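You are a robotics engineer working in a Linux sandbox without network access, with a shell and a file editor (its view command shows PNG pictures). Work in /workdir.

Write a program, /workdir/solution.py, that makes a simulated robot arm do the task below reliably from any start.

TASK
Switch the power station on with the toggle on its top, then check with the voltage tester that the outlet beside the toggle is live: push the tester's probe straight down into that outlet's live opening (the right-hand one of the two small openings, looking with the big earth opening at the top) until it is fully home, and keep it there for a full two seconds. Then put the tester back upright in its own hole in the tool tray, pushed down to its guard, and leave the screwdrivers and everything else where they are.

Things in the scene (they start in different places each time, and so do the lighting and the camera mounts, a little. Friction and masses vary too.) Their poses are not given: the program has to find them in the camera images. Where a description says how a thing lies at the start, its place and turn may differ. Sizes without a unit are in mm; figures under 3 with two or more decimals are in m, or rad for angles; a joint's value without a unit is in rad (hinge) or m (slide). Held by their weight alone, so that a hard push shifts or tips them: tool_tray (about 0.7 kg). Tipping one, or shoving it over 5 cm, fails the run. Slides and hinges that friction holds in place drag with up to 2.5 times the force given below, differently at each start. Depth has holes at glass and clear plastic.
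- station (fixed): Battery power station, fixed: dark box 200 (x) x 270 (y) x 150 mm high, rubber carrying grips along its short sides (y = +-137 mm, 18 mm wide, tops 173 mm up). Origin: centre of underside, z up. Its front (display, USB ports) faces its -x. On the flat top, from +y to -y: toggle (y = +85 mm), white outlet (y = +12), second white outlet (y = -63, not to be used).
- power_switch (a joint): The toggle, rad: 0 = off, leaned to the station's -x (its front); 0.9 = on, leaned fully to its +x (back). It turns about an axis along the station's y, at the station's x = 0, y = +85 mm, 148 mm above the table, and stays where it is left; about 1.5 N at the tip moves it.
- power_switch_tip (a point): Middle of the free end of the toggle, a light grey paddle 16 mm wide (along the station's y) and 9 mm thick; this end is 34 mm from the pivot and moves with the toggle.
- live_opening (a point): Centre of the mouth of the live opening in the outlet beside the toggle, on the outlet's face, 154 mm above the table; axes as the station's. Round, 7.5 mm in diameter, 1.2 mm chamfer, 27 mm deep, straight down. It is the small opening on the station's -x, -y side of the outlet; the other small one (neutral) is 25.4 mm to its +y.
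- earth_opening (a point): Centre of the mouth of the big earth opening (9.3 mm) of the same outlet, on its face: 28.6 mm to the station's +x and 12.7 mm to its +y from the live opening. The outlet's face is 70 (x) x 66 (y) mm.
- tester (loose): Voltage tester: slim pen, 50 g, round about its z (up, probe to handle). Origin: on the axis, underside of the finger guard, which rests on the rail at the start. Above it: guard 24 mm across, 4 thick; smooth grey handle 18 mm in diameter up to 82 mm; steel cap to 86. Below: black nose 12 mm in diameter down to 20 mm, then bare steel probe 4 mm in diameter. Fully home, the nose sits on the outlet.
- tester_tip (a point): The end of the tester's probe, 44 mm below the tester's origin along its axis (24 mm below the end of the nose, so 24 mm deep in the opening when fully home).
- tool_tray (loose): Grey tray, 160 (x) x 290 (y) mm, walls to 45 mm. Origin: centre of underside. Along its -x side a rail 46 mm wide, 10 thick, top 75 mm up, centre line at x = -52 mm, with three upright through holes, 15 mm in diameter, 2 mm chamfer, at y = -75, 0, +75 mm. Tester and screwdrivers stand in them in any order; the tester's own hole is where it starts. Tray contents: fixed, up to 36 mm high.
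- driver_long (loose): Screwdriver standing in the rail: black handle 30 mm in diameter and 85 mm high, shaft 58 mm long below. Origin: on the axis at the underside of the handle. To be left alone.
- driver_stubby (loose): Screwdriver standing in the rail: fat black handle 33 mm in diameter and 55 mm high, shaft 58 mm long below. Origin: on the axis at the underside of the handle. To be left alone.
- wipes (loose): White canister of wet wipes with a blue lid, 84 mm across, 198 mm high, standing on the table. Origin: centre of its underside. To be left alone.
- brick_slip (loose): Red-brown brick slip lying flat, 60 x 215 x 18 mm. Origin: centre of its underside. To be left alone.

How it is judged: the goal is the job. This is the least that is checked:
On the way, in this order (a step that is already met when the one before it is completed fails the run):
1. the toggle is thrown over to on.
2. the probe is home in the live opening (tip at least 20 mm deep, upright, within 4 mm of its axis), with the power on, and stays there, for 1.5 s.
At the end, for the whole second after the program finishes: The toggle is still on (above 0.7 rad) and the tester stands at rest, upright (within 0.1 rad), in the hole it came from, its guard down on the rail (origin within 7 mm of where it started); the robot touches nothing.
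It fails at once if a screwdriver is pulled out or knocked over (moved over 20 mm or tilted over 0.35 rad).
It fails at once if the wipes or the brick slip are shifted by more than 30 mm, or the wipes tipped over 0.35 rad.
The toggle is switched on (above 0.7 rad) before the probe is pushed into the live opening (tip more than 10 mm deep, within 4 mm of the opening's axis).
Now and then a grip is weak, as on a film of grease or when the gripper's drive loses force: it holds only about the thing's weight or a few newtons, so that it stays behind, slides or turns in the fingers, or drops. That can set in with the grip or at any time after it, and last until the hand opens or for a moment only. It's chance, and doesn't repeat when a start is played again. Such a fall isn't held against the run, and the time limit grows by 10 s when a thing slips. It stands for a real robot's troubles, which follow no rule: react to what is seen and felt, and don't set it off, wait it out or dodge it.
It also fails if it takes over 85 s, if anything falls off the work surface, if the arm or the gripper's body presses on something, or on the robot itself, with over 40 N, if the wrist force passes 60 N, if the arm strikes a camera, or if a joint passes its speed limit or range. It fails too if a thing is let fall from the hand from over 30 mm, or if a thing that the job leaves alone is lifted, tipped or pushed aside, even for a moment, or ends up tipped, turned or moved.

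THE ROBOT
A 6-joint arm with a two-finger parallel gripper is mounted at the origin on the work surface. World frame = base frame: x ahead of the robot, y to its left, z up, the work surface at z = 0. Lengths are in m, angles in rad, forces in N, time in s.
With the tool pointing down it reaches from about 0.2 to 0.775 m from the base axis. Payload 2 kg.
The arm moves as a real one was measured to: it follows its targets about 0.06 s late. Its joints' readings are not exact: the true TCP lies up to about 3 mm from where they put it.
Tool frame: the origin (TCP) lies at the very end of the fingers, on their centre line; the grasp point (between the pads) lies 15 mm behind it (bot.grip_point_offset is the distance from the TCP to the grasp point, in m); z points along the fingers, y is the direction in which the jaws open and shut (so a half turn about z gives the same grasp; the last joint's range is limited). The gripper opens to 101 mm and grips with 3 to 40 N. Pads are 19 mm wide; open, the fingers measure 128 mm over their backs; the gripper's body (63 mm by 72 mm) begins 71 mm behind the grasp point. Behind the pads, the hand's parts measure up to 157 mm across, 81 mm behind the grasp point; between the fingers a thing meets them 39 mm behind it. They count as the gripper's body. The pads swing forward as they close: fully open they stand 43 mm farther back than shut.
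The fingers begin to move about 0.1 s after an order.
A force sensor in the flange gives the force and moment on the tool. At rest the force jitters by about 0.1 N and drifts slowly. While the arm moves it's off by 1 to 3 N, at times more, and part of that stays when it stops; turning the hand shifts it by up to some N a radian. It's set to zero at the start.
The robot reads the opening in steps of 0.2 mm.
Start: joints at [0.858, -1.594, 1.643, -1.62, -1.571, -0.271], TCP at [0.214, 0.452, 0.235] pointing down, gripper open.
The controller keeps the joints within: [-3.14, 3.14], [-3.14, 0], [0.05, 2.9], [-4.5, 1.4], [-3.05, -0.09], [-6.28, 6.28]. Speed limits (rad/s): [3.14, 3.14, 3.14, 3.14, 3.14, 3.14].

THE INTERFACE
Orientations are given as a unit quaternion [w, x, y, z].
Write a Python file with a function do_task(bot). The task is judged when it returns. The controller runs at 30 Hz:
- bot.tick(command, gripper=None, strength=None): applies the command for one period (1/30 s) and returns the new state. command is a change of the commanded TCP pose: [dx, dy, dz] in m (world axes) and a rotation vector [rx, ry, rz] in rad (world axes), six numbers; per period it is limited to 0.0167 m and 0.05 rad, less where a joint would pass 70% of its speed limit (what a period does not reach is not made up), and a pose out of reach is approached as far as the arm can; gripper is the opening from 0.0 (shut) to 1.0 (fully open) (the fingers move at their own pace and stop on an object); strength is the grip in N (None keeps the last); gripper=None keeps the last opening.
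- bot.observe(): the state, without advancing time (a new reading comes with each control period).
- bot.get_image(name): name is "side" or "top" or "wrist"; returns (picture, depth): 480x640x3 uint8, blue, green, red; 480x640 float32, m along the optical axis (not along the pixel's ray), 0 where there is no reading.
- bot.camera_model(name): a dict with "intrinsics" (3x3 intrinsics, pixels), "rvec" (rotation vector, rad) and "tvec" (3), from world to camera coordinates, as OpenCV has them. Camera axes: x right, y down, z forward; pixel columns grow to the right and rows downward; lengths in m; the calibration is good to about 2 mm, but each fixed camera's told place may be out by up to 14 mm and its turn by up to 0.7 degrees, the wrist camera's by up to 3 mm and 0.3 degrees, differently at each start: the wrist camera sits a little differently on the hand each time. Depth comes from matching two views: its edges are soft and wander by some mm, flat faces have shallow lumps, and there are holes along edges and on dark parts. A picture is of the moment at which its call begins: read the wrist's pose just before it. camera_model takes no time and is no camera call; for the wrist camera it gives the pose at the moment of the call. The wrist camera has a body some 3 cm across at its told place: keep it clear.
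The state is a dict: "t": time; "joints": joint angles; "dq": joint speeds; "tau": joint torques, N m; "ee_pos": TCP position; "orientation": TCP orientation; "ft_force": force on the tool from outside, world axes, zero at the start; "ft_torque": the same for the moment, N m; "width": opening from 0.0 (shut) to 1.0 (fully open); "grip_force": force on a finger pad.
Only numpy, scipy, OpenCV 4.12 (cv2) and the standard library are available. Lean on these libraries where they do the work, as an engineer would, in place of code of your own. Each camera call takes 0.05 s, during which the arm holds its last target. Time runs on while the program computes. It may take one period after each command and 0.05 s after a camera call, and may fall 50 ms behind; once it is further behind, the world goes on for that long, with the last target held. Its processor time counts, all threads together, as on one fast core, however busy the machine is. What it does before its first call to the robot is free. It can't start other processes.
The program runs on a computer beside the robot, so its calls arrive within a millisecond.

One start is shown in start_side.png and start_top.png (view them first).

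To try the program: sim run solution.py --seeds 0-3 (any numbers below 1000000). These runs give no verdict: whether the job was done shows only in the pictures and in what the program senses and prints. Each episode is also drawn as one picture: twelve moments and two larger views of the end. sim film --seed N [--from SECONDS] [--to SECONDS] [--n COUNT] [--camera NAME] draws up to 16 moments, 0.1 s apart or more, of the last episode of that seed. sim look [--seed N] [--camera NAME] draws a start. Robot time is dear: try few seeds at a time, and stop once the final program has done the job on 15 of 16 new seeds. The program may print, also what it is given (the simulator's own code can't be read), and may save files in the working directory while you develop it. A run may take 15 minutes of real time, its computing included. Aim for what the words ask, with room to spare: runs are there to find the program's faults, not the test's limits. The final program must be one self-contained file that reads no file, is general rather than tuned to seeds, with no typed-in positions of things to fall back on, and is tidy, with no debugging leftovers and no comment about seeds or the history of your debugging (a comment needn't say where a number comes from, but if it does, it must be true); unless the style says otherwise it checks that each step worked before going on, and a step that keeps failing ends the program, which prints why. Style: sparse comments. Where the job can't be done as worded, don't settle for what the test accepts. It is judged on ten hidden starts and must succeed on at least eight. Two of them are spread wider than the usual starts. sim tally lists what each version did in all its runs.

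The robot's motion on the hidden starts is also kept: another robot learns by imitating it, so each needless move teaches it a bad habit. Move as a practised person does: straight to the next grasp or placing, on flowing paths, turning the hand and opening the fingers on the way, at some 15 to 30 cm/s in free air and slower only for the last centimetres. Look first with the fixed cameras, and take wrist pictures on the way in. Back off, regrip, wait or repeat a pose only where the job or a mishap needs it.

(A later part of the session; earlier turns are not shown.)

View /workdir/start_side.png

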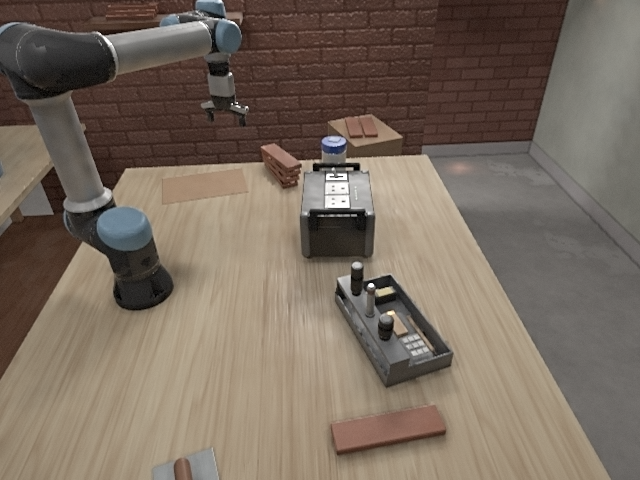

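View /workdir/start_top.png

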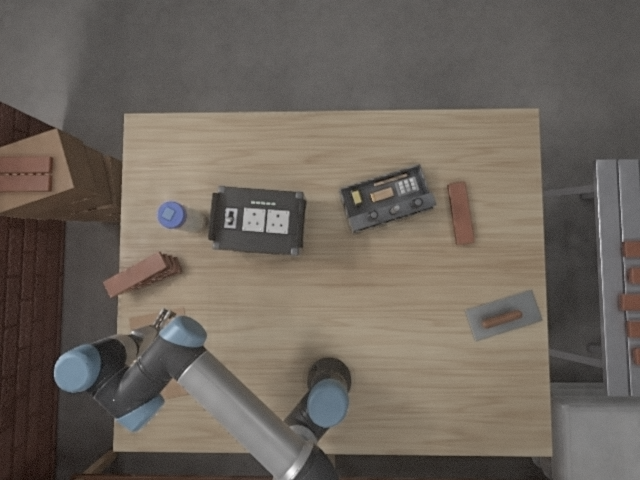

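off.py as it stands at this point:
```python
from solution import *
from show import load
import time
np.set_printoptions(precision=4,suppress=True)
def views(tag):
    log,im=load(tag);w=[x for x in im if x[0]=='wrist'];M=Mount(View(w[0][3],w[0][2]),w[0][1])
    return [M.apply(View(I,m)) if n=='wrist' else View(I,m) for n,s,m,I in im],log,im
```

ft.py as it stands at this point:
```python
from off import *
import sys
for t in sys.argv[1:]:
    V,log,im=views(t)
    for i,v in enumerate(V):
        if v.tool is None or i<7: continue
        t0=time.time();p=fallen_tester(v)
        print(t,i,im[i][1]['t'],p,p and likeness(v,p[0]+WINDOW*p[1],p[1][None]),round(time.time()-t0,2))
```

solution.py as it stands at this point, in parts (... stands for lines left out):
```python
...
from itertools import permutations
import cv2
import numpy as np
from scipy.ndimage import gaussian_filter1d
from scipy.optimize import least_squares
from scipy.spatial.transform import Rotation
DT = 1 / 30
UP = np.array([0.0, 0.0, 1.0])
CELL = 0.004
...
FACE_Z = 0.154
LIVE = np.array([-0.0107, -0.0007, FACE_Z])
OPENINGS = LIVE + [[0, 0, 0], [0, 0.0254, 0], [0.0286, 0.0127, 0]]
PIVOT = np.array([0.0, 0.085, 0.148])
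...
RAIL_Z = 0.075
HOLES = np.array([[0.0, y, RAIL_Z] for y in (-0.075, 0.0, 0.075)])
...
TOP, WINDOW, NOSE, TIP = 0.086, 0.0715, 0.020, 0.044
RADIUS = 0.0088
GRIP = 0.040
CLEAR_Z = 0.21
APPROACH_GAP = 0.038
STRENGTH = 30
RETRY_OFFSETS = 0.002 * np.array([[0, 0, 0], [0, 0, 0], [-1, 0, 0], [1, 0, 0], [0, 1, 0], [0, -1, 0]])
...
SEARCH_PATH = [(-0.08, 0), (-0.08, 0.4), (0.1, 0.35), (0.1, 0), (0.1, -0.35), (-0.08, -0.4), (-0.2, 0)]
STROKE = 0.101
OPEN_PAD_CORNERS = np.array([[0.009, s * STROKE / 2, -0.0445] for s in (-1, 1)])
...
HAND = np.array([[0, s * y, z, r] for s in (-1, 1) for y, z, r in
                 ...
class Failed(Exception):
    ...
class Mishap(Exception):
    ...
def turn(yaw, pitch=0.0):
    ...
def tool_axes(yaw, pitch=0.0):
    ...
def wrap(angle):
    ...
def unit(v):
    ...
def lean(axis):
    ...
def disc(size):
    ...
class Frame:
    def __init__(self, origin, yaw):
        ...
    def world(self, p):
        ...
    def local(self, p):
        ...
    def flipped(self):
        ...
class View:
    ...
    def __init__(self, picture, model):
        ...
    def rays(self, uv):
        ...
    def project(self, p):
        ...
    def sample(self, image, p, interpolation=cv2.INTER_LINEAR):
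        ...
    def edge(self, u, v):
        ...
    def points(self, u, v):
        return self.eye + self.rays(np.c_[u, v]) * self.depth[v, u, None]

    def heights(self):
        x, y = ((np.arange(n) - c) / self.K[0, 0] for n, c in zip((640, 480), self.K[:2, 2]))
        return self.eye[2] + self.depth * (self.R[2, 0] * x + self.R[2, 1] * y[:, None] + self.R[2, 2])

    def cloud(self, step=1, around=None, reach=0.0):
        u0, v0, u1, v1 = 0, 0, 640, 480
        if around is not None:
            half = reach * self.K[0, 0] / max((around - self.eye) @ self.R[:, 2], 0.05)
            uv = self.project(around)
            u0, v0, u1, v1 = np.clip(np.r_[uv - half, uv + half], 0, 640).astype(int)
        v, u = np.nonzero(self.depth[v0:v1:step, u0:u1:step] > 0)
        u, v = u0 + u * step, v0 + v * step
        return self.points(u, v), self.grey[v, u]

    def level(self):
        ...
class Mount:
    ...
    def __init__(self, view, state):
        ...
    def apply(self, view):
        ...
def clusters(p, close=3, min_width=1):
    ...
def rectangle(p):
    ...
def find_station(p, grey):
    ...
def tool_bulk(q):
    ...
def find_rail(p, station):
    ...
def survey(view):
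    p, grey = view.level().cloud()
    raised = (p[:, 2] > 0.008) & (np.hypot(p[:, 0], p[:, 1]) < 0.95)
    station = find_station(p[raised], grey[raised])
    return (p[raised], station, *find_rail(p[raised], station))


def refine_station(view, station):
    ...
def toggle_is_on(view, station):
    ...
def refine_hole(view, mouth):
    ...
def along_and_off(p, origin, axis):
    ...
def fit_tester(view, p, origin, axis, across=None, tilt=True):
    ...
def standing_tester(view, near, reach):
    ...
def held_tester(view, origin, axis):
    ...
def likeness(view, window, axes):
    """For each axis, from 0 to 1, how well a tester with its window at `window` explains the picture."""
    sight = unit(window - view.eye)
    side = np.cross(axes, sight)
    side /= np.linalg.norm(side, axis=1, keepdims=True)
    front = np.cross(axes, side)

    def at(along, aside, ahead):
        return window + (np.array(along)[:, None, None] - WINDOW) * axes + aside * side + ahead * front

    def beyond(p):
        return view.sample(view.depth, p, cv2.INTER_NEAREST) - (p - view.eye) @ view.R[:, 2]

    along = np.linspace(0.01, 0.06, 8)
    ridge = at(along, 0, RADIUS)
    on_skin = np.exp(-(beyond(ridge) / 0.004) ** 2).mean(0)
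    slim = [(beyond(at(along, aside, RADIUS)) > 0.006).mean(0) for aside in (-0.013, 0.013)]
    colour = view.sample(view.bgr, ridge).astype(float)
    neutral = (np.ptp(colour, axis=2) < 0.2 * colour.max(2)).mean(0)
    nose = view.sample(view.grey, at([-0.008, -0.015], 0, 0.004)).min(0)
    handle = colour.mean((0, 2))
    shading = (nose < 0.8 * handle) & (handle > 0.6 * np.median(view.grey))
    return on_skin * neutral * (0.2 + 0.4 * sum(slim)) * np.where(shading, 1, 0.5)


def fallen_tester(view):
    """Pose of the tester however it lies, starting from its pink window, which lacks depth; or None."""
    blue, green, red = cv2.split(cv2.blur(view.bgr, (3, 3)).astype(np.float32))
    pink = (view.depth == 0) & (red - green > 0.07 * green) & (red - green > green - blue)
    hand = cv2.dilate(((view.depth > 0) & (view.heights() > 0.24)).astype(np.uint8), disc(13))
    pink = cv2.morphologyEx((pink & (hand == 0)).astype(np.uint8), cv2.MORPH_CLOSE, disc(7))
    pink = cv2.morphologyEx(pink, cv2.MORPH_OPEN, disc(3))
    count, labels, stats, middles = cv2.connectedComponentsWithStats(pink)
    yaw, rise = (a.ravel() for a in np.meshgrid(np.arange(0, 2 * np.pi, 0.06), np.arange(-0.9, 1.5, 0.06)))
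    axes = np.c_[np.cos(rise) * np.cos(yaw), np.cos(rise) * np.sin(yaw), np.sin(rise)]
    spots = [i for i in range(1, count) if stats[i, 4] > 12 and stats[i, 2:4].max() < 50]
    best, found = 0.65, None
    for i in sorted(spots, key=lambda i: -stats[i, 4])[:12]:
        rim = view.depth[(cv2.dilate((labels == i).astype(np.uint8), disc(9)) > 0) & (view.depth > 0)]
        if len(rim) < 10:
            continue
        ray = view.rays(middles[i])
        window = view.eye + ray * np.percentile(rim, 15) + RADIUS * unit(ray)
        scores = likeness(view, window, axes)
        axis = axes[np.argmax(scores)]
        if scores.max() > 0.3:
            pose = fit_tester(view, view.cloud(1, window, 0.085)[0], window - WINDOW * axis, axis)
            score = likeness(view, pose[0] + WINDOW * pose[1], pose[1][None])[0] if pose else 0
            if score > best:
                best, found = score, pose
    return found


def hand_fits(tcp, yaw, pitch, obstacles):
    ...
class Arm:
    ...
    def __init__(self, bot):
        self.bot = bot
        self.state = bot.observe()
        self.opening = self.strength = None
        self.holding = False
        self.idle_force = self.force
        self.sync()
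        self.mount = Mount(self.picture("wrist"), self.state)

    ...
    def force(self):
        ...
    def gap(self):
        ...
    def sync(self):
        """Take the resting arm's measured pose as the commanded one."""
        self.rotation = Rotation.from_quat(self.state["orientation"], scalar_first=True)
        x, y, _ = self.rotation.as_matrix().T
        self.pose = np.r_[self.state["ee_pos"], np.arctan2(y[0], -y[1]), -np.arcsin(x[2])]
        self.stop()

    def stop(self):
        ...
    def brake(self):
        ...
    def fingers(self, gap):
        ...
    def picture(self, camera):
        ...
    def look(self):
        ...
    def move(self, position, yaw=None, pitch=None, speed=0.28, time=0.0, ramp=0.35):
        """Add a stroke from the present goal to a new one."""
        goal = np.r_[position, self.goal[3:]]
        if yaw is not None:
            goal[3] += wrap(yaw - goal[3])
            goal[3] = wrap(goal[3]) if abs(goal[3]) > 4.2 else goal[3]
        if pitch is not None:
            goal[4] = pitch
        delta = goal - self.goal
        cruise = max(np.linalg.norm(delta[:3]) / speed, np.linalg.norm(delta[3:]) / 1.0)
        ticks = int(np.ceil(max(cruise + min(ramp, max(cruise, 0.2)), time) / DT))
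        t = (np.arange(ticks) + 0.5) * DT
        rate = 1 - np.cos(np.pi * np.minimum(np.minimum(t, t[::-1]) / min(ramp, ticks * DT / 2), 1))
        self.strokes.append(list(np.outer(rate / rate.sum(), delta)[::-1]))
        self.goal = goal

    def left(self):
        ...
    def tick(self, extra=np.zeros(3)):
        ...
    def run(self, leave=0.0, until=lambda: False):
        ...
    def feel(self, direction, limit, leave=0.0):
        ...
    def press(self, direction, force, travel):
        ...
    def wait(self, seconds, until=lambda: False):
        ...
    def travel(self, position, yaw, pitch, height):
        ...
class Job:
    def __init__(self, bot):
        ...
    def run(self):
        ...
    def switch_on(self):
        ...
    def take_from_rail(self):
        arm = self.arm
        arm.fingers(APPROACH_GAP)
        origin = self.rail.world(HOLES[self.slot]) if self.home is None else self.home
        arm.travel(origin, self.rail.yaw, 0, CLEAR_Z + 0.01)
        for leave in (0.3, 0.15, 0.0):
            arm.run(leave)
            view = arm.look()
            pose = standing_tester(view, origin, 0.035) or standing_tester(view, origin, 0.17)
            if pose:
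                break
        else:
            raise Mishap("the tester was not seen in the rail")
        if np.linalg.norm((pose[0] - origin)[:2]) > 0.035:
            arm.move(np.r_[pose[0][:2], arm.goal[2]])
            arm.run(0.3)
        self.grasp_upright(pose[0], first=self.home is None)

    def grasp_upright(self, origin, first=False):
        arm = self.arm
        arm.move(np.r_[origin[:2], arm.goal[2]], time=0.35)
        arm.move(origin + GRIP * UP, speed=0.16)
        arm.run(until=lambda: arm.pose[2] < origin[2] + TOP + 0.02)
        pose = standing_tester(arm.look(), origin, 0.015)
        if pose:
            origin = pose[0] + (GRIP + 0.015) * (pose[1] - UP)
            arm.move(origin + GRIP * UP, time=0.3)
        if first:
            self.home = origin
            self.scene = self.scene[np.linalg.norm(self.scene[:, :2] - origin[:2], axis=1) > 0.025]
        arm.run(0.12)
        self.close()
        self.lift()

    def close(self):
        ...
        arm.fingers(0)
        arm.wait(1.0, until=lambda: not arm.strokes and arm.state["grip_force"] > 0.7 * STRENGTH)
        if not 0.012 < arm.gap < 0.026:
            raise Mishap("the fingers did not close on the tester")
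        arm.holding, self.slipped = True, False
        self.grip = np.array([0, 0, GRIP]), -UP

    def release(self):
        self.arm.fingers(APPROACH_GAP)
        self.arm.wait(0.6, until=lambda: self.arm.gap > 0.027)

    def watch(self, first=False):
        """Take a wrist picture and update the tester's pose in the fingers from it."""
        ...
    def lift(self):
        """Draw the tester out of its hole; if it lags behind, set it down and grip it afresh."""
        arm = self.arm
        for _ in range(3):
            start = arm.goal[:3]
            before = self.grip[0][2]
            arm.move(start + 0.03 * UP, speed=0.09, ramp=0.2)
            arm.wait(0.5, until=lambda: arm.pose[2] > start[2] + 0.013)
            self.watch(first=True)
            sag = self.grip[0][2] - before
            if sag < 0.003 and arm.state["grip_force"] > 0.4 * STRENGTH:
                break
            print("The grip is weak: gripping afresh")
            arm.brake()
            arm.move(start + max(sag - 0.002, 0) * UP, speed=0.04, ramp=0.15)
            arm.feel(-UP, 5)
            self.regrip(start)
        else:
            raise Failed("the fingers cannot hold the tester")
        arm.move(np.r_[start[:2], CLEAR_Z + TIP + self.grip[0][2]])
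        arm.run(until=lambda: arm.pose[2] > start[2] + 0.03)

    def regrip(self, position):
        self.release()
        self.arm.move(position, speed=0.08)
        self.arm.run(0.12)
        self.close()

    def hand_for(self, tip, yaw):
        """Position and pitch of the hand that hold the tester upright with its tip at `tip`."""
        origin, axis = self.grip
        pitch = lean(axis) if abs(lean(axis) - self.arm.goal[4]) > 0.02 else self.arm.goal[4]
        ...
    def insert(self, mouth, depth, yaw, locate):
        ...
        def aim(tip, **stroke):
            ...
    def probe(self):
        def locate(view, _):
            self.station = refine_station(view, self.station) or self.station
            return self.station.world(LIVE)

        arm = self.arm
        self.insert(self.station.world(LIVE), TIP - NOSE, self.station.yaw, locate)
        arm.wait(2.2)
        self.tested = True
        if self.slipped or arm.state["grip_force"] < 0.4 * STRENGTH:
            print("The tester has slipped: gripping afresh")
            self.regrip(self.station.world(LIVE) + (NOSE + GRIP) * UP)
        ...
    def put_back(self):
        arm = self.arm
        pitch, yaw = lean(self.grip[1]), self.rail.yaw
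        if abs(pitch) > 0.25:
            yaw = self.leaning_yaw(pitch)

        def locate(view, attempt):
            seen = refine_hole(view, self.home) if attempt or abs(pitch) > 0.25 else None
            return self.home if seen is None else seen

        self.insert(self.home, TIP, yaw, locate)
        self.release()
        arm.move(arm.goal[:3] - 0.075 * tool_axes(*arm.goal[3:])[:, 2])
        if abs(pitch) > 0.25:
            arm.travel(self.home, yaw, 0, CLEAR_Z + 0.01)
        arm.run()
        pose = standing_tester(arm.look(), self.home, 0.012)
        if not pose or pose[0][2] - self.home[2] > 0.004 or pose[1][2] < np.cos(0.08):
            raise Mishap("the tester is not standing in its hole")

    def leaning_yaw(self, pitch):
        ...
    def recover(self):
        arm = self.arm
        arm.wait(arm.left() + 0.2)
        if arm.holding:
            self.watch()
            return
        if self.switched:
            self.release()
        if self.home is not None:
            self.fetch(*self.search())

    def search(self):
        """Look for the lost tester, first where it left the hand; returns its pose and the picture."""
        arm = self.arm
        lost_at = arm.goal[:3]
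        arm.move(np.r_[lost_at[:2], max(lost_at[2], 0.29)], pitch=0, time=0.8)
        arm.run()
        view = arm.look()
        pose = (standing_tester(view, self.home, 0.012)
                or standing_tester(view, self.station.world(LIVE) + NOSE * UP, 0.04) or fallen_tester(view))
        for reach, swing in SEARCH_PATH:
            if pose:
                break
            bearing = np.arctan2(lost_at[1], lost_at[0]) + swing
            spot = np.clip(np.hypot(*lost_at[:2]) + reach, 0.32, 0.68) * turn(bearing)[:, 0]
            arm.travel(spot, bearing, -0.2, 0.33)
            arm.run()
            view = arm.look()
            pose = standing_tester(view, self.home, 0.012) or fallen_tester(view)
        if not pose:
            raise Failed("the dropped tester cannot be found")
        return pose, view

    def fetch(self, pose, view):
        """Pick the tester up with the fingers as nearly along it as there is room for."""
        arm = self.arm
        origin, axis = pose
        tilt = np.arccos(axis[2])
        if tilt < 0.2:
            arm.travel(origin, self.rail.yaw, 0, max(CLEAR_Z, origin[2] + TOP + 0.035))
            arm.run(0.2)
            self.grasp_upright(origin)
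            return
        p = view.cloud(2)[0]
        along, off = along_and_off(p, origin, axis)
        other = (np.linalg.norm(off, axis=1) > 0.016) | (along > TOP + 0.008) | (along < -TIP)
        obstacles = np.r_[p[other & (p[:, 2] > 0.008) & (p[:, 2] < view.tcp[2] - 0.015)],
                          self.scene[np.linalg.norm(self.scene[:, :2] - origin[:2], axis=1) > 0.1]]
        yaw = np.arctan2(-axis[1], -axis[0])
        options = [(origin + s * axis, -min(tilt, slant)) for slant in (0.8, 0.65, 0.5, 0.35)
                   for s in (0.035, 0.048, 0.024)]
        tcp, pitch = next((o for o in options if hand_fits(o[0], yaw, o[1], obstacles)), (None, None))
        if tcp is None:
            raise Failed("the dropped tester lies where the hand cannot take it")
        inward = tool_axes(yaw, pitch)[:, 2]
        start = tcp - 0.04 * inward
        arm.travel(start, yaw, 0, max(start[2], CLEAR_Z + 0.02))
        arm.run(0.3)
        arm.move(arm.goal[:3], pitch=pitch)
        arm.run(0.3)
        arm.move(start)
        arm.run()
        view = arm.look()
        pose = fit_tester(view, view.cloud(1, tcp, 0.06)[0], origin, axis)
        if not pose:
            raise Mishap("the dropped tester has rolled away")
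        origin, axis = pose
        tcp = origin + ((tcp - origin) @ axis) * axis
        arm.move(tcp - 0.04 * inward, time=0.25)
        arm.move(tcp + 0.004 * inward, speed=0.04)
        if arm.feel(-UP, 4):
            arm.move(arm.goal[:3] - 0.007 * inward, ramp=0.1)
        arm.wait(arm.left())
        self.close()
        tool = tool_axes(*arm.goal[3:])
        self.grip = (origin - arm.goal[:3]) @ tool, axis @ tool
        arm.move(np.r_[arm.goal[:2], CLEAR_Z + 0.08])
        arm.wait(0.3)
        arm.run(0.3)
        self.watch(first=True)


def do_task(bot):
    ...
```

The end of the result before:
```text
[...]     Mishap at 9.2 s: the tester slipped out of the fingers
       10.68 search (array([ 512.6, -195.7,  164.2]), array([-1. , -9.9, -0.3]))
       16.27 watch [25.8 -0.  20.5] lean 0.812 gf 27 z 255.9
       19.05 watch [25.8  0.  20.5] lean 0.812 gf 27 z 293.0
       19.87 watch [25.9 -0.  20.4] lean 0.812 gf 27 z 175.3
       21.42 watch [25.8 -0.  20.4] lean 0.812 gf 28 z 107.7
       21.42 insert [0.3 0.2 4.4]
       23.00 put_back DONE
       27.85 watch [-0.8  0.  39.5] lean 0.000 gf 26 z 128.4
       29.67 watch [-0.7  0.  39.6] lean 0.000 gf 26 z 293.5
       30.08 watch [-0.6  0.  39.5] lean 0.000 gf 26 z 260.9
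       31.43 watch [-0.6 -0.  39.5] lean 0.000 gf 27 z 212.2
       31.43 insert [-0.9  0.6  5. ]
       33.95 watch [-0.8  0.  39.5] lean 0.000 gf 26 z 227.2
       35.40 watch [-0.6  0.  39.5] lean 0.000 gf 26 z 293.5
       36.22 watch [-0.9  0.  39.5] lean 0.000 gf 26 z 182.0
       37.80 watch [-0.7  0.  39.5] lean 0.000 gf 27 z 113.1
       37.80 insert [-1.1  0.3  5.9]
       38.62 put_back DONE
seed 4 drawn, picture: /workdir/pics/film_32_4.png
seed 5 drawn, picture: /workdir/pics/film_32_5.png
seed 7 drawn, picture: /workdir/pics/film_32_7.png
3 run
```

```bash
cd /workdir; cat > hf.py <<'E'
from off import *
import sys
for t in sys.argv[1:]:
    V,log,im=views(t);scene,st,r,k=survey(V[1]);view=V[-1];origin,axis=fallen_tester(view)
    p = view.cloud(2)[0]
    along, off = along_and_off(p, origin, axis)
    other = (np.linalg.norm(off, axis=1) > 0.016) | (along > TOP + 0.008) | (along < -TIP)
    ob=p[other & (p[:, 2] > 0.008) & (p[:, 2] < view.tcp[2] - 0.015)]
    yaw = np.arctan2(-axis[1], -axis[0])
    for sl in (.8,.65,.5,.35):
      for s in (.035,.024,.048):
        S=origin+s*axis+HAND[:,:3]@tool_axes(yaw,-sl).T;h=[]
        for i,(c,rad) in enumerate(zip(S,HAND[:,3])):
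            ins=rad**2-((ob[:,:2]-c[:2])**2).sum(1);u=ins>0;m=ob[u,2]>c[2]-np.sqrt(ins[u])
            if m.sum()>3 or c[2]<rad: h.append((i,int(m.sum()),ob[u][m].mean(0).round(3).tolist()))
        print(t,sl,s,np.hypot(*S[-2,:2]).round(2),h)
E
python3 hf.py 53839 46737 2>&1 | cut -c1-260; python3 - <<'E'
from off import *
V,log,im=views('37359');p=log[0][0]['ee_pos'].copy()
for i,(s,c,g) in enumerate(log):
    p+=c[:3]
    if i%20==0 and s['t']>10: print(round(s['t'],1),((p-s['ee_pos'])*1e3).round(1),s['joints'].round(2),abs(s['dq']).max().round(2))
E
```

```bash
cd /workdir; sim film --seed 7 --from 11 --to 26 --n 16 --camera side
```

```text
53839 0.8 0.035 0.67 [(8, 8, [0.551, 0.216, 0.264]), (9, 9, [0.551, 0.221, 0.265])]
53839 0.8 0.024 0.66 [(6, 4, [0.536, 0.153, 0.262]), (8, 11, [0.551, 0.2, 0.266]), (9, 9, [0.551, 0.221, 0.265])]
53839 0.8 0.048 0.67 [(8, 9, [0.551, 0.221, 0.265]), (9, 6, [0.546, 0.237, 0.271])]
53839 0.65 0.035 0.65 [(8, 11, [0.551, 0.2, 0.266]), (9, 5, [0.549, 0.217, 0.27])]
53839 0.65 0.024 0.64 [(6, 4, [0.531, 0.135, 0.269]), (7, 5, [0.531, 0.156, 0.255]), (8, 11, [0.55, 0.192, 0.268]), (9, 5, [0.549, 0.217, 0.27])]
53839 0.65 0.048 0.65 [(8, 8, [0.551, 0.216, 0.264]), (9, 5, [0.549, 0.228, 0.272])]
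53839 0.5 0.035 0.63 [(6, 4, [0.528, 0.14, 0.271]), (7, 4, [0.536, 0.153, 0.262]), (8, 8, [0.554, 0.181, 0.267])]
53839 0.5 0.024 0.62 [(6, 4, [0.523, 0.13, 0.27]), (7, 9, [0.531, 0.142, 0.263]), (8, 7, [0.556, 0.177, 0.268])]
53839 0.5 0.048 0.63 [(8, 11, [0.551, 0.2, 0.266])]
53839 0.35 0.035 0.61 [(6, 4, [0.523, 0.13, 0.27]), (7, 9, [0.531, 0.142, 0.263]), (8, 4, [0.552, 0.154, 0.271])]
53839 0.35 0.024 0.61 [(6, 4, [0.523, 0.13, 0.27]), (7, 8, [0.532, 0.139, 0.266]), (8, 6, [0.543, 0.147, 0.27])]
53839 0.35 0.048 0.61 [(6, 4, [0.536, 0.153, 0.262]), (7, 4, [0.536, 0.153, 0.262]), (8, 8, [0.554, 0.181, 0.267])]
46737 0.8 0.035 0.51 [(7, 4, [0.422, 0.125, 0.258]), (8, 351, [0.44, 0.177, 0.074]), (13, 7, [0.433, 0.128, 0.236])]
46737 0.8 0.024 0.51 [(8, 200, [0.442, 0.17, 0.078]), (9, 5, [0.423, 0.146, 0.199]), (13, 7, [0.443, 0.124, 0.241])]
46737 0.8 0.048 0.52 [(7, 4, [0.41, 0.132, 0.239]), (8, 506, [0.44, 0.183, 0.073]), (13, 6, [0.428, 0.129, 0.231])]
46737 0.65 0.035 0.5 [(7, 4, [0.422, 0.125, 0.258]), (8, 58, [0.445, 0.16, 0.098]), (9, 8, [0.431, 0.136, 0.227]), (13, 4, [0.452, 0.11, 0.275])]
46737 0.65 0.024 0.49 [(8, 9, [0.442, 0.123, 0.244]), (9, 8, [0.431, 0.136, 0.227]), (13, 7, [0.45, 0.089, 0.273])]
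46737 0.65 0.048 0.5 [(7, 4, [0.422, 0.125, 0.258]), (8, 195, [0.441, 0.172, 0.077]), (9, 4, [0.427, 0.149, 0.192]), (13, 7, [0.443, 0.124, 0.241])]
46737 0.5 0.035 0.48 [(8, 9, [0.442, 0.123, 0.244]), (9, 8, [0.438, 0.125, 0.24]), (10, 6, [0.428, 0.129, 0.231]), (13, 8, [0.445, 0.055, 0.266])]
46737 0.5 0.024 0.48 [(8, 9, [0.445, 0.115, 0.249]), (9, 9, [0.442, 0.123, 0.244]), (10, 7, [0.433, 0.128, 0.236]), (13, 7, [0.45, 0.053, 0.271])]
46737 0.5 0.048 0.49 [(7, 4, [0.422, 0.125, 0.258]), (8, 9, [0.442, 0.123, 0.244]), (9, 8, [0.431, 0.136, 0.227]), (13, 8, [0.451, 0.085, 0.273])]
46737 0.35 0.035 0.47 [(8, 12, [0.448, 0.101, 0.255]), (9, 9, [0.442, 0.123, 0.244]), (10, 9, [0.442, 0.123, 0.244]), (11, 7, [0.442, 0.118, 0.263]), (13, 8, [0.447, 0.05, 0.271])]
46737 0.35 0.024 0.47 [(8, 14, [0.449, 0.088, 0.256]), (9, 10, [0.446, 0.109, 0.25]), (10, 9, [0.442, 0.123, 0.244]), (11, 7, [0.442, 0.118, 0.263]), (13, 7, [0.449, 0.048, 0.271])]
46737 0.35 0.048 0.47 [(8, 9, [0.442, 0.123, 0.244]), (9, 9, [0.442, 0.123, 0.244]), (10, 7, [0.433, 0.128, 0.236]), (11, 4, [0.437, 0.122, 0.267]), (13, 7, [0.45, 0.053, 0.271])]
10.5 [ 0. -0.  0.] [-0.58 -1.48  1.35 -1.44 -1.57 -0.43] 0.0
11.4 [-0.3 -2.9 -2.6] [-0.6  -1.48  1.37 -1.47 -1.57 -0.68] 1.06
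12.1 [-0.3 -2.9 -2.6] [-0.65 -1.46  1.43 -1.54 -1.57 -1.39] 1.06
12.8 [-0.2 -2.2 -1.9] [-0.7  -1.43  1.47 -1.61 -1.57 -2.09] 0.89
13.4 [ 0.1 -0.   0. ] [-0.92 -1.21  1.21 -1.18 -1.23 -2.47] 0.91
14.2 [ 0.1  0.8 -1.2] [-0.99 -1.05  1.17 -1.01 -1.11 -2.63] 0.07
14.8 [ 0.2  1.6 -1.6] [-0.98 -1.07  1.25 -1.08 -1.1  -2.62] 0.12
15.5 [ 0. -0. -0.] [-0.96 -1.08  1.31 -1.13 -1.09 -2.61] 0.0
16.2 [ 0.   0.  15.7] [-0.96 -1.1   1.2  -1.   -1.09 -2.61] 0.66
16.9 [ 1.2 12.1  0.1] [-0.77 -1.12  0.87 -0.75 -1.22 -2.65] 0.59
17.6 [ 1.1 12.   0.1] [-0.38 -1.25  0.97 -0.96 -1.44 -2.77] 0.58
18.2 [ 1.1 11.3  0.1] [-0.03 -1.38  1.16 -1.29 -1.56 -3.  ] 0.54
18.9 [-0.2 -0.  -2.9] [ 0.07 -1.74  1.81 -2.1  -1.62 -3.05] 1.62
19.6 [ -0.   -0.1 -11. ] [ 0.1  -1.8   2.29 -2.87 -1.67 -3.05] 0.63
20.3 [ 0.   0.  -4.4] [ 0.09 -1.63  2.42 -3.18 -1.67 -3.05] 0.3
21.0 [-0.  -0.1 -2.3] [ 0.09 -1.54  2.46 -3.31 -1.67 -3.05] 0.16
21.7 [-0.  -0.   0.1] [ 0.09 -1.51  2.47 -3.34 -1.67 -3.05] 0.0
22.4 [ 3.2 -0.2  0.1] [ 0.08 -1.81  2.11 -2.38 -1.63 -3.04] 1.5
23.1 [-0.4  0.1  0.8] [ 0.04 -1.43  1.51 -1.65 -1.57 -3.06] 0.01
23.8 [-0.3 -0.   0.6] [ 0.04 -1.43  1.51 -1.65 -1.57 -2.6 ] 0.99
24.4 [-0.3 -0.   0.6] [ 0.04 -1.43  1.51 -1.65 -1.57 -1.93] 0.99
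25.1 [-0.3  0.   0.6] [ 0.04 -1.43  1.51 -1.65 -1.57 -1.27] 0.99
25.8 [-0.3 -0.   0.6] [ 0.04 -1.43  1.51 -1.65 -1.57 -0.6 ] 0.99
26.5 [-0.6 -0.2 -2.2] [ 0.04 -1.43  1.51 -1.65 -1.57  0.03] 0.54
27.2 [-0.2  0.  -6.1] [ 0.04 -1.39  1.7  -1.88 -1.57  0.08] 0.32
27.9 [-0.1  0.   5.9] [ 0.04 -1.39  1.71 -1.89 -1.57  0.08] 0.22
28.6 [-0.8 -4.9 14.1] [ 0.03 -1.44  1.41 -1.54 -1.57  0.07] 0.62
29.2 [ -1.7 -15.6   0.6] [-0.27 -1.52  1.42 -1.47 -1.57 -0.17] 0.52
29.9 [-0.7 -3.  -5.9] [-0.57 -1.48  1.4  -1.49 -1.57 -0.41] 0.24
30.7 [-0.2  0.  -1.6] [-0.58 -1.49  1.53 -1.62 -1.57 -0.42] 0.1
31.3 [-0.2 -0.   0.4] [-0.58 -1.48  1.59 -1.67 -1.57 -0.42] 0.02
32.0 [-0.4  0.   0.2] [-0.58 -1.48  1.59 -1.68 -1.57 -0.42] 0.0
32.7 [-0.4  0.   0.2] [-0.58 -1.48  1.59 -1.68 -1.57 -0.42] 0.0
33.4 [-0.4  0.   0.3] [-0.58 -1.48  1.59 -1.68 -1.57 -0.42] 0.0
34.1 [ 0.  -0.2  9.6] [-0.58 -1.49  1.54 -1.62 -1.57 -0.42] 0.32
34.8 [ 1.2 15.6  0.6] [-0.38 -1.52  1.42 -1.47 -1.57 -0.26] 0.51
35.5 [0.7 8.4 0.6] [-0.03 -1.45  1.35 -1.46 -1.57  0.02] 0.18
36.1 [ -0.3  -0.  -10.2] [ 0.04 -1.42  1.54 -1.69 -1.57  0.08] 0.48
36.9 [-0.2  0.  -2.1] [ 0.04 -1.39  1.67 -1.85 -1.57  0.08] 0.14
37.5 [-0.2  0.  -0.5] [ 0.04 -1.38  1.72 -1.91 -1.57  0.08] 0.06
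38.2 [ 0.1  0.  10.4] [ 0.04 -1.38  1.71 -1.9  -1.57  0.08] 0.34
```

```text
picture: /workdir/pics/part_0_7.png
```

View /workdir/pics/part_0_7.png

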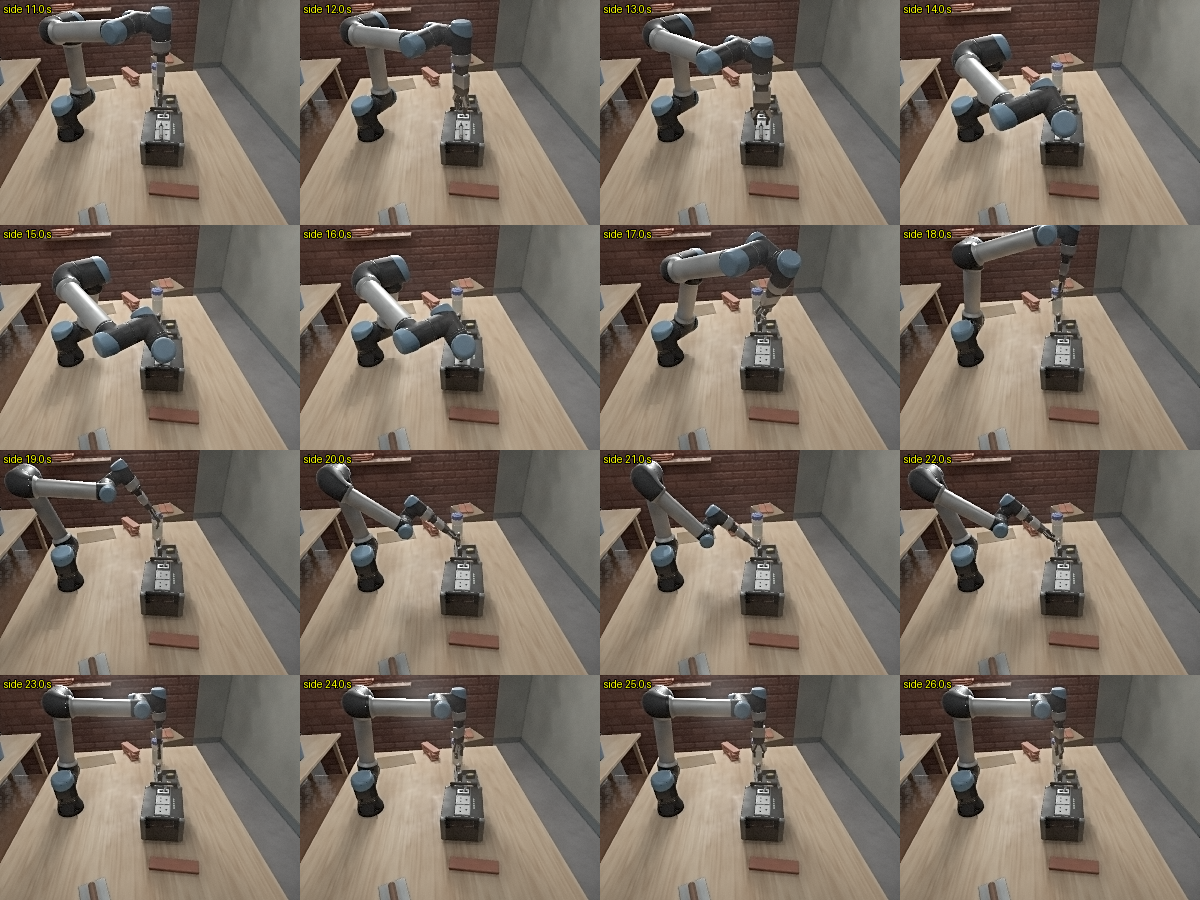

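```bash
cd /workdir; python3 - <<'E'
s=open('solution.py').read()
def rep(a,b):
    global s
    assert s.count(a)==1,(s.count(a),a); s=s.replace(a,b)
rep('''    hand = cv2.dilate(((view.depth > 0) & (view.heights() > 0.24)).astype(np.uint8), disc(13))
    pink = cv2.morphologyEx((pink & (hand == 0)).astype''','''    pink = cv2.morphologyEx((pink & view.past_hand()).astype''')
rep('''    def cloud(self''','''    def past_hand(self):
        """Pixels that show the scene rather than the raised hand or its blurred edges."""
        hand = (self.depth > 0) & (self.heights() > CLEAR_Z + 0.02)
        return cv2.dilate(hand.astype(np.uint8), disc(15)) == 0

    def cloud(self''')
rep('''    return on_skin * neutral * (0.2 + 0.4 * sum(slim)) * np.where(shading, 1, 0.5)''',
'''    tapers = beyond(at([-0.035], 0, RADIUS))[0] > 0.003
    return on_skin * neutral * (0.2 + 0.4 * sum(slim)) * np.where(shading & tapers, 1, 0.5)''')
rep("        p = view.cloud(2)[0]\n","        p = view.points(*np.nonzero(view.past_hand() & (view.depth > 0))[::-1])[::3]\n")
rep("p[other & (p[:, 2] > 0.008) & (p[:, 2] < view.tcp[2] - 0.015)],","p[other & (p[:, 2] > 0.008)],")
rep("return (p[raised], station,","return (p[raised & (p[:, 2] < CLEAR_Z)], station,")
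rep("np.linalg.norm(delta[3:]) / 1.0)","abs(delta[3]) / 1.2, abs(delta[4]) / 0.55)")
rep('''        self.idle_force = self.force
        self.sync()''','''        self.idle_force = self.force
        self.pose = np.zeros(5)
        self.sync()''')
rep('''        self.pose = np.r_[self.state["ee_pos"], np.arctan2(y[0], -y[1]), -np.arcsin(x[2])]''','''        yaw = self.pose[3] + wrap(np.arctan2(y[0], -y[1]) - self.pose[3])
        self.pose = np.r_[self.state["ee_pos"], yaw, -np.arcsin(x[2])]''')
rep('''        arm.wait(arm.left() + 0.2)
''','''        arm.wait(arm.left() + 0.2)
        arm.sync()
''')
rep("arm.travel(self.home, yaw, 0, CLEAR_Z + 0.01)","arm.travel(self.home, self.rail.yaw, 0, CLEAR_Z + 0.01)")
rep('''        self.grasp_upright(pose[0], first=self.home is None)''','''        self.grasp_upright(*pose)''')
rep("self.grasp_upright(origin)","self.grasp_upright(origin, axis)")
a=s.index("    def grasp_upright");b=s.index("    def release")
s=s[:a]+'''    def grasp_upright(self, origin, axis):
        arm = self.arm
        behind = arm.bot.grip_point_offset
        arm.move(np.r_[origin[:2], arm.goal[2]], time=0.35)
        arm.move(origin + (GRIP + behind) * axis - behind * UP, speed=0.16)
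        arm.run(until=lambda: arm.pose[2] < origin[2] + TOP + 0.02)
        origin, axis = standing_tester(arm.look(), origin, 0.015) or (origin, axis)
        arm.move(origin + (GRIP + behind) * axis - behind * UP, time=0.3)
        if self.home is None:
            self.home = origin
            self.scene = self.scene[np.linalg.norm(self.scene[:, :2] - origin[:2], axis=1) > 0.025]
        arm.run(0.12)
        self.close(origin, axis)
        self.lift()

    def close(self, origin, axis):
        arm = self.arm
        arm.fingers(0)
        arm.wait(1.0, until=lambda: not arm.strokes and arm.state["grip_force"] > 0.7 * STRENGTH)
        if not 0.012 < arm.gap < 0.026:
            raise Mishap("the fingers did not close on the tester")
        arm.holding, self.slipped = True, False
        between_pads = tool_axes(*arm.goal[3:]) * [1, 0, 1]
        self.grip = (origin - arm.goal[:3]) @ between_pads, unit(axis @ between_pads)

'''+s[b:]
rep('''            before = self.grip[0][2]
''','''            before = self.grip[0]
''')
rep("sag = self.grip[0][2] - before","sag = self.grip[0][2] - before[2]")
rep("self.regrip(start)","self.regrip(start + tool_axes(*arm.goal[3:]) @ before)")
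rep('''    def regrip(self, position):
        self.release()
        self.arm.move(position, speed=0.08)
        self.arm.run(0.12)
        self.close()''','''    def regrip(self, origin):
        self.release()
        self.arm.move(origin + GRIP * UP, pitch=0, speed=0.08)
        self.arm.run(0.12)
        self.close(origin, UP)''')
rep("self.station.world(LIVE) + (NOSE + GRIP) * UP","self.station.world(LIVE) + NOSE * UP")
rep('''        self.close()
        tool = tool_axes(*arm.goal[3:])
        self.grip = (origin - arm.goal[:3]) @ tool, axis @ tool
''','''        self.close(origin, axis)
''')
open('solution.py','w').write(s)
E
python3 ft.py A B C | grep -v None | cut -c1-130
echo "{'53839':[(7.9,9,24)],'46737':[(14.6,9,24)],'18699':[(7.5,9,24)],'13434':[(15.1,9,24)],'75626':[(13.2,999,18.4),(8.3,2,18.4)],'46663':[(8.3,9,24)]}" > faults.txt
cat solution.py rec.py > dev.py; sim run dev.py --seeds 4,5,8,9,10,11
```

```text
A 8 10.2333 (array([0.5706, 0.0845, 0.1775]), array([-0.0731,  0.9815, -0.1767])) [0.9758] 0.18
A 9 11.25 (array([0.5693, 0.0814, 0.1783]), array([-0.0511,  0.9831, -0.1757])) [0.7807] 0.1
A 11 13.1833 (array([0.5689, 0.0834, 0.1783]), array([-0.0776,  0.9821, -0.1714])) [0.9789] 0.12
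B 11 13.9167 (array([ 0.4418, -0.3368,  0.1629]), array([ 0.9889, -0.1483, -0.0084])) [0.9887] 0.3
B 12 16.1667 (array([0.4646, 0.0274, 0.0102]), array([-0.163 ,  0.984 , -0.0717])) [0.9774] 0.06
B 13 16.9167 (array([0.4648, 0.0276, 0.0095]), array([-0.161 ,  0.9854, -0.0553])) [0.9916] 0.06
B 14 17.8 (array([0.4668, 0.0257, 0.0088]), array([-0.1876,  0.9811, -0.0479])) [0.9318] 0.1
B 16 20.2333 (array([0.4652, 0.0255, 0.009 ]), array([-0.1434,  0.9889, -0.0385])) [0.947] 0.11
B 17 21.4833 (array([0.4692, 0.0249, 0.0087]), array([-0.199 ,  0.9797, -0.0227])) [0.9152] 0.08
B 18 22.4333 (array([0.4699, 0.0219, 0.0079]), array([-0.2462,  0.969 , -0.019 ])) [0.9435] 0.16
C 9 10.0833 (array([ 0.513 , -0.1949,  0.164 ]), array([-0.1031, -0.9943, -0.0287])) [0.9729] 0.32
C 10 10.8333 (array([ 0.5129, -0.1964,  0.164 ]), array([-0.0998, -0.9945, -0.0311])) [0.9557] 0.32
C 11 11.45 (array([ 0.5123, -0.1945,  0.1644]), array([-0.1059, -0.9937, -0.0355])) [0.9407] 0.28
C 17 19.4667 (array([ 0.5098, -0.1919,  0.1638]), array([-0.0895, -0.9951, -0.0431])) [0.971] 0.23
seed 4: ran (18.13 s, 0.23 s of it while the program computed)
  peaks (forces smoothed over 0.04 s; joint_speed as a share of its limit): {'wrist_N': 11.41, 'joint_speed': 0.42}
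  printed:
    tag 53839 [(7.9, 9, 24)]
       3.58 switch_on [-0.8 -0.7 -2.3]
       6.77 watch [-0.1 -0.  40.7] lean -0.000 gf 26 z 128.7
    Mishap at 8.4 s: the tester slipped out of the fingers
       16.63 search (array([557.5,  -8.4,  14.5]), array([-1.8, -9.8, -0.5]))
    Giving up: the dropped tester lies where the hand cannot take it
seed 5: ran (40.81 s, 0.12 s of it while the program computed)
  peaks (forces smoothed over 0.04 s; joint_speed as a share of its limit): {'wrist_N': 16.25, 'joint_speed': 0.7}
  printed:
    tag 46737 [(14.6, 9, 24)]
       4.22 switch_on [-2.5 -1.4 -1.5]
       7.45 watch [-0.1  0.  39.7] lean 0.000 gf 26 z 126.6
       9.63 watch [ 0.1 -0.  39.8] lean -0.000 gf 26 z 293.7
       10.05 watch [ 0.1  0.  39.9] lean 0.000 gf 26 z 260.5
       11.40 watch [ 0.   0.  39.9] lean 0.000 gf 27 z 211.5
       11.40 insert [-0.4  1.1  5.1]
       13.92 watch [ 0.   0.  39.8] lean 0.000 gf 26 z 226.5
    Mishap at 15.1 s: the tester slipped out of the fingers
       16.67 search (array([469. , 108.4,   9. ]), array([ 2.1, -9.8, -0.5]))
       23.49 watch [21.4  0.   6.9] lean 1.108 gf 26 z 255.9
       26.57 watch [21.4 -0.   6.9] lean 1.108 gf 26 z 278.7
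       27.39 watch [21.4 -0.   6.9] lean 1.108 gf 26 z 164.3
       28.91 watch [21.4  0.   6.9] lean 1.108 gf 27 z 116.0
    The tester stopped 20 mm short: trying again
       29.76 watch [21.4  0.   6.9] lean 1.108 gf 27 z 169.7
       31.18 watch [21.4 -0.   6.8] lean 1.108 gf 26 z 110.2
    The tester stopped 14 mm short: trying again
       32.09 watch [21.4  0.   6.9] lean 1.108 gf 26 z 170.1
       33.54 watch [21.4 -0.   6.9] lean 1.108 gf 27 z 116.3
    The tester stopped 20 mm short: trying again
       34.39 watch [21.4 -0.   6.9] lean 1.108 gf 26 z 169.8
       35.94 watch [21.4  0.   6.9] lean 1.108 gf 27 z 96.8
       35.94 insert [-1.4  0.6  4.8]
       39.46 put_back DONE
seed 8: ran (11.1 s, 0.17 s of it while the program computed)
  peaks (forces smoothed over 0.04 s; joint_speed as a share of its limit): {'wrist_N': 11.66, 'joint_speed': 0.22}
  printed:
    tag 18699 [(7.5, 9, 24)]
       3.12 switch_on [0.2 0.2 0.6]
       6.50 watch [-0.6  0.  40.3] lean -0.000 gf 26 z 129.5
    Mishap at 8.1 s: the tester slipped out of the fingers
       9.58 search (array([559. , -21.8,  11.9]), array([ 3.2,  9.5, -0.3]))
    Giving up: the dropped tester lies where the hand cannot take it
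seed 9: stopped at 48.43 s: the program stopped with an error, or used up its computing time (48.43 s, 0.05 s of it while the program computed)
  peaks (forces smoothed over 0.04 s; joint_speed as a share of its limit): {'wrist_N': 15.24, 'joint_speed': 0.7}
  printed:
    Traceback (most recent call last):
      File "/workdir/dev.py", line 901, in do_task
        finally: _pk.dump((r.log,r.imgs),open('d/r%s.pkl'%tag,'wb'))
                 ~~~~~~~~^^^^^^^^^^^^^^^^^^^^^^^^^^^^^^^^^^^^^^^^^^^
    OSError: [Errno 27] File too large
    tag 13434 [(15.1, 9, 24)]
       4.25 switch_on [-0.5 -1.8  0.5]
       7.27 watch [ 0.4  0.  40.5] lean 0.000 gf 26 z 128.9
       9.45 watch [ 0.4  0.  40.6] lean -0.000 gf 26 z 294.5
       9.87 watch [ 0.5 -0.  40.6] lean 0.000 gf 26 z 263.8
       11.42 watch [ 0.3  0.  40.6] lean 0.000 gf 27 z 213.8
       11.42 insert [-0.8  0.4  5.5]
       13.93 watch [ 0.5  0.  40.6] lean 0.000 gf 26 z 228.8
    Mishap at 15.7 s: the tester slipped out of the fingers
       24.58 search (array([222.7, 132.1,  14.6]), array([ 2.3,  9.7, -0.5]))
       32.02 watch [23.3 -0.  19.3] lean 0.806 gf 26 z 255.1
       35.13 watch [23.4 -0.  19.3] lean 0.806 gf 26 z 287.6
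       35.92 watch [23.4 -0.  19.2] lean 0.806 gf 26 z 175.1
       37.57 watch [23.5  0.  19.2] lean 0.806 gf 27 z 124.2
    The tester stopped 18 mm short: trying again
       38.45 watch [23.4 -0.  19.2] lean 0.806 gf 26 z 179.7
       39.93 watch [23.4 -0.  19.2] lean 0.806 gf 27 z 124.2
    The tester stopped 19 mm short: trying again
       40.82 watch [23.4 -0.  19.2] lean 0.806 gf 26 z 179.3
       42.30 watch [23.4 -0.  19.2] lean 0.806 gf 27 z 124.4
    The tester stopped 19 mm short: trying again
       43.18 watch [23.4 -0.  19.2] lean 0.806 gf 26 z 179.7
       44.97 watch [23.4  0.  19.2] lean 0.806 gf 27 z 104.9
       44.97 insert [-0.2  1.   4.8]
       48.38 put_back DONE
seed 10: ran (20.88 s)
  peaks (forces smoothed over 0.04 s; joint_speed as a share of its limit): {'wrist_N': 12.43, 'joint_speed': 0.23}
  printed:
    tag 75626 [(13.2, 999, 18.4), (8.3, 2, 18.4)]
       3.58 switch_on [ 1.5  1.2 -1.2]
       7.13 watch [-0.7 -0.  40.3] lean -0.000 gf 26 z 129.0
       9.25 watch [-0.5 -0.  53.4] lean 0.000 gf 28 z 294.3
       9.63 watch [-0.5 -0.  53.4] lean 0.000 gf 28 z 274.5
       11.08 watch [-0.7  0.  53.4] lean 0.000 gf 28 z 225.3
       11.08 insert [-0.7 -0.6  5.2]
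    The tester has slipped: gripping afresh
       14.37 watch [ 0.1 -0.  40. ] lean -0.000 gf 26 z 227.3
       16.12 watch [-0.1 -0.  39.9] lean -0.000 gf 26 z 294.0
       16.93 watch [-0. -0. 40.] lean -0.000 gf 26 z 182.9
       18.72 watch [-0.1  0.  39.9] lean -0.000 gf 27 z 113.4
       18.72 insert [-1.3  0.8  5.3]
       19.53 put_back DONE
seed 11: ran (11.86 s, 0.12 s of it while the program computed)
  peaks (forces smoothed over 0.04 s; joint_speed as a share of its limit): {'wrist_N': 10.75, 'joint_speed': 0.25}
  printed:
    tag 46663 [(8.3, 9, 24)]
       3.12 switch_on [ 2.2 -1.6 -0.9]
       7.03 watch [-0.5 -0.  40.1] lean 0.000 gf 26 z 127.4
    Mishap at 8.8 s: the tester slipped out of the fingers
       10.38 search (array([469.7, -29.3,  10.4]), array([ 1.4,  9.9, -0.4]))
    Giving up: the dropped tester lies where the hand cannot take it
seed 4 drawn, picture: /workdir/pics/film_38_4.png
seed 5 drawn, picture: /workdir/pics/film_38_5.png
seed 8 drawn, picture: /workdir/pics/film_38_8.png
seed 9 drawn, picture: /workdir/pics/film_38_9.png
seed 10 drawn, picture: /workdir/pics/film_38_10.png
seed 11 drawn, picture: /workdir/pics/film_38_11.png
6 run
```

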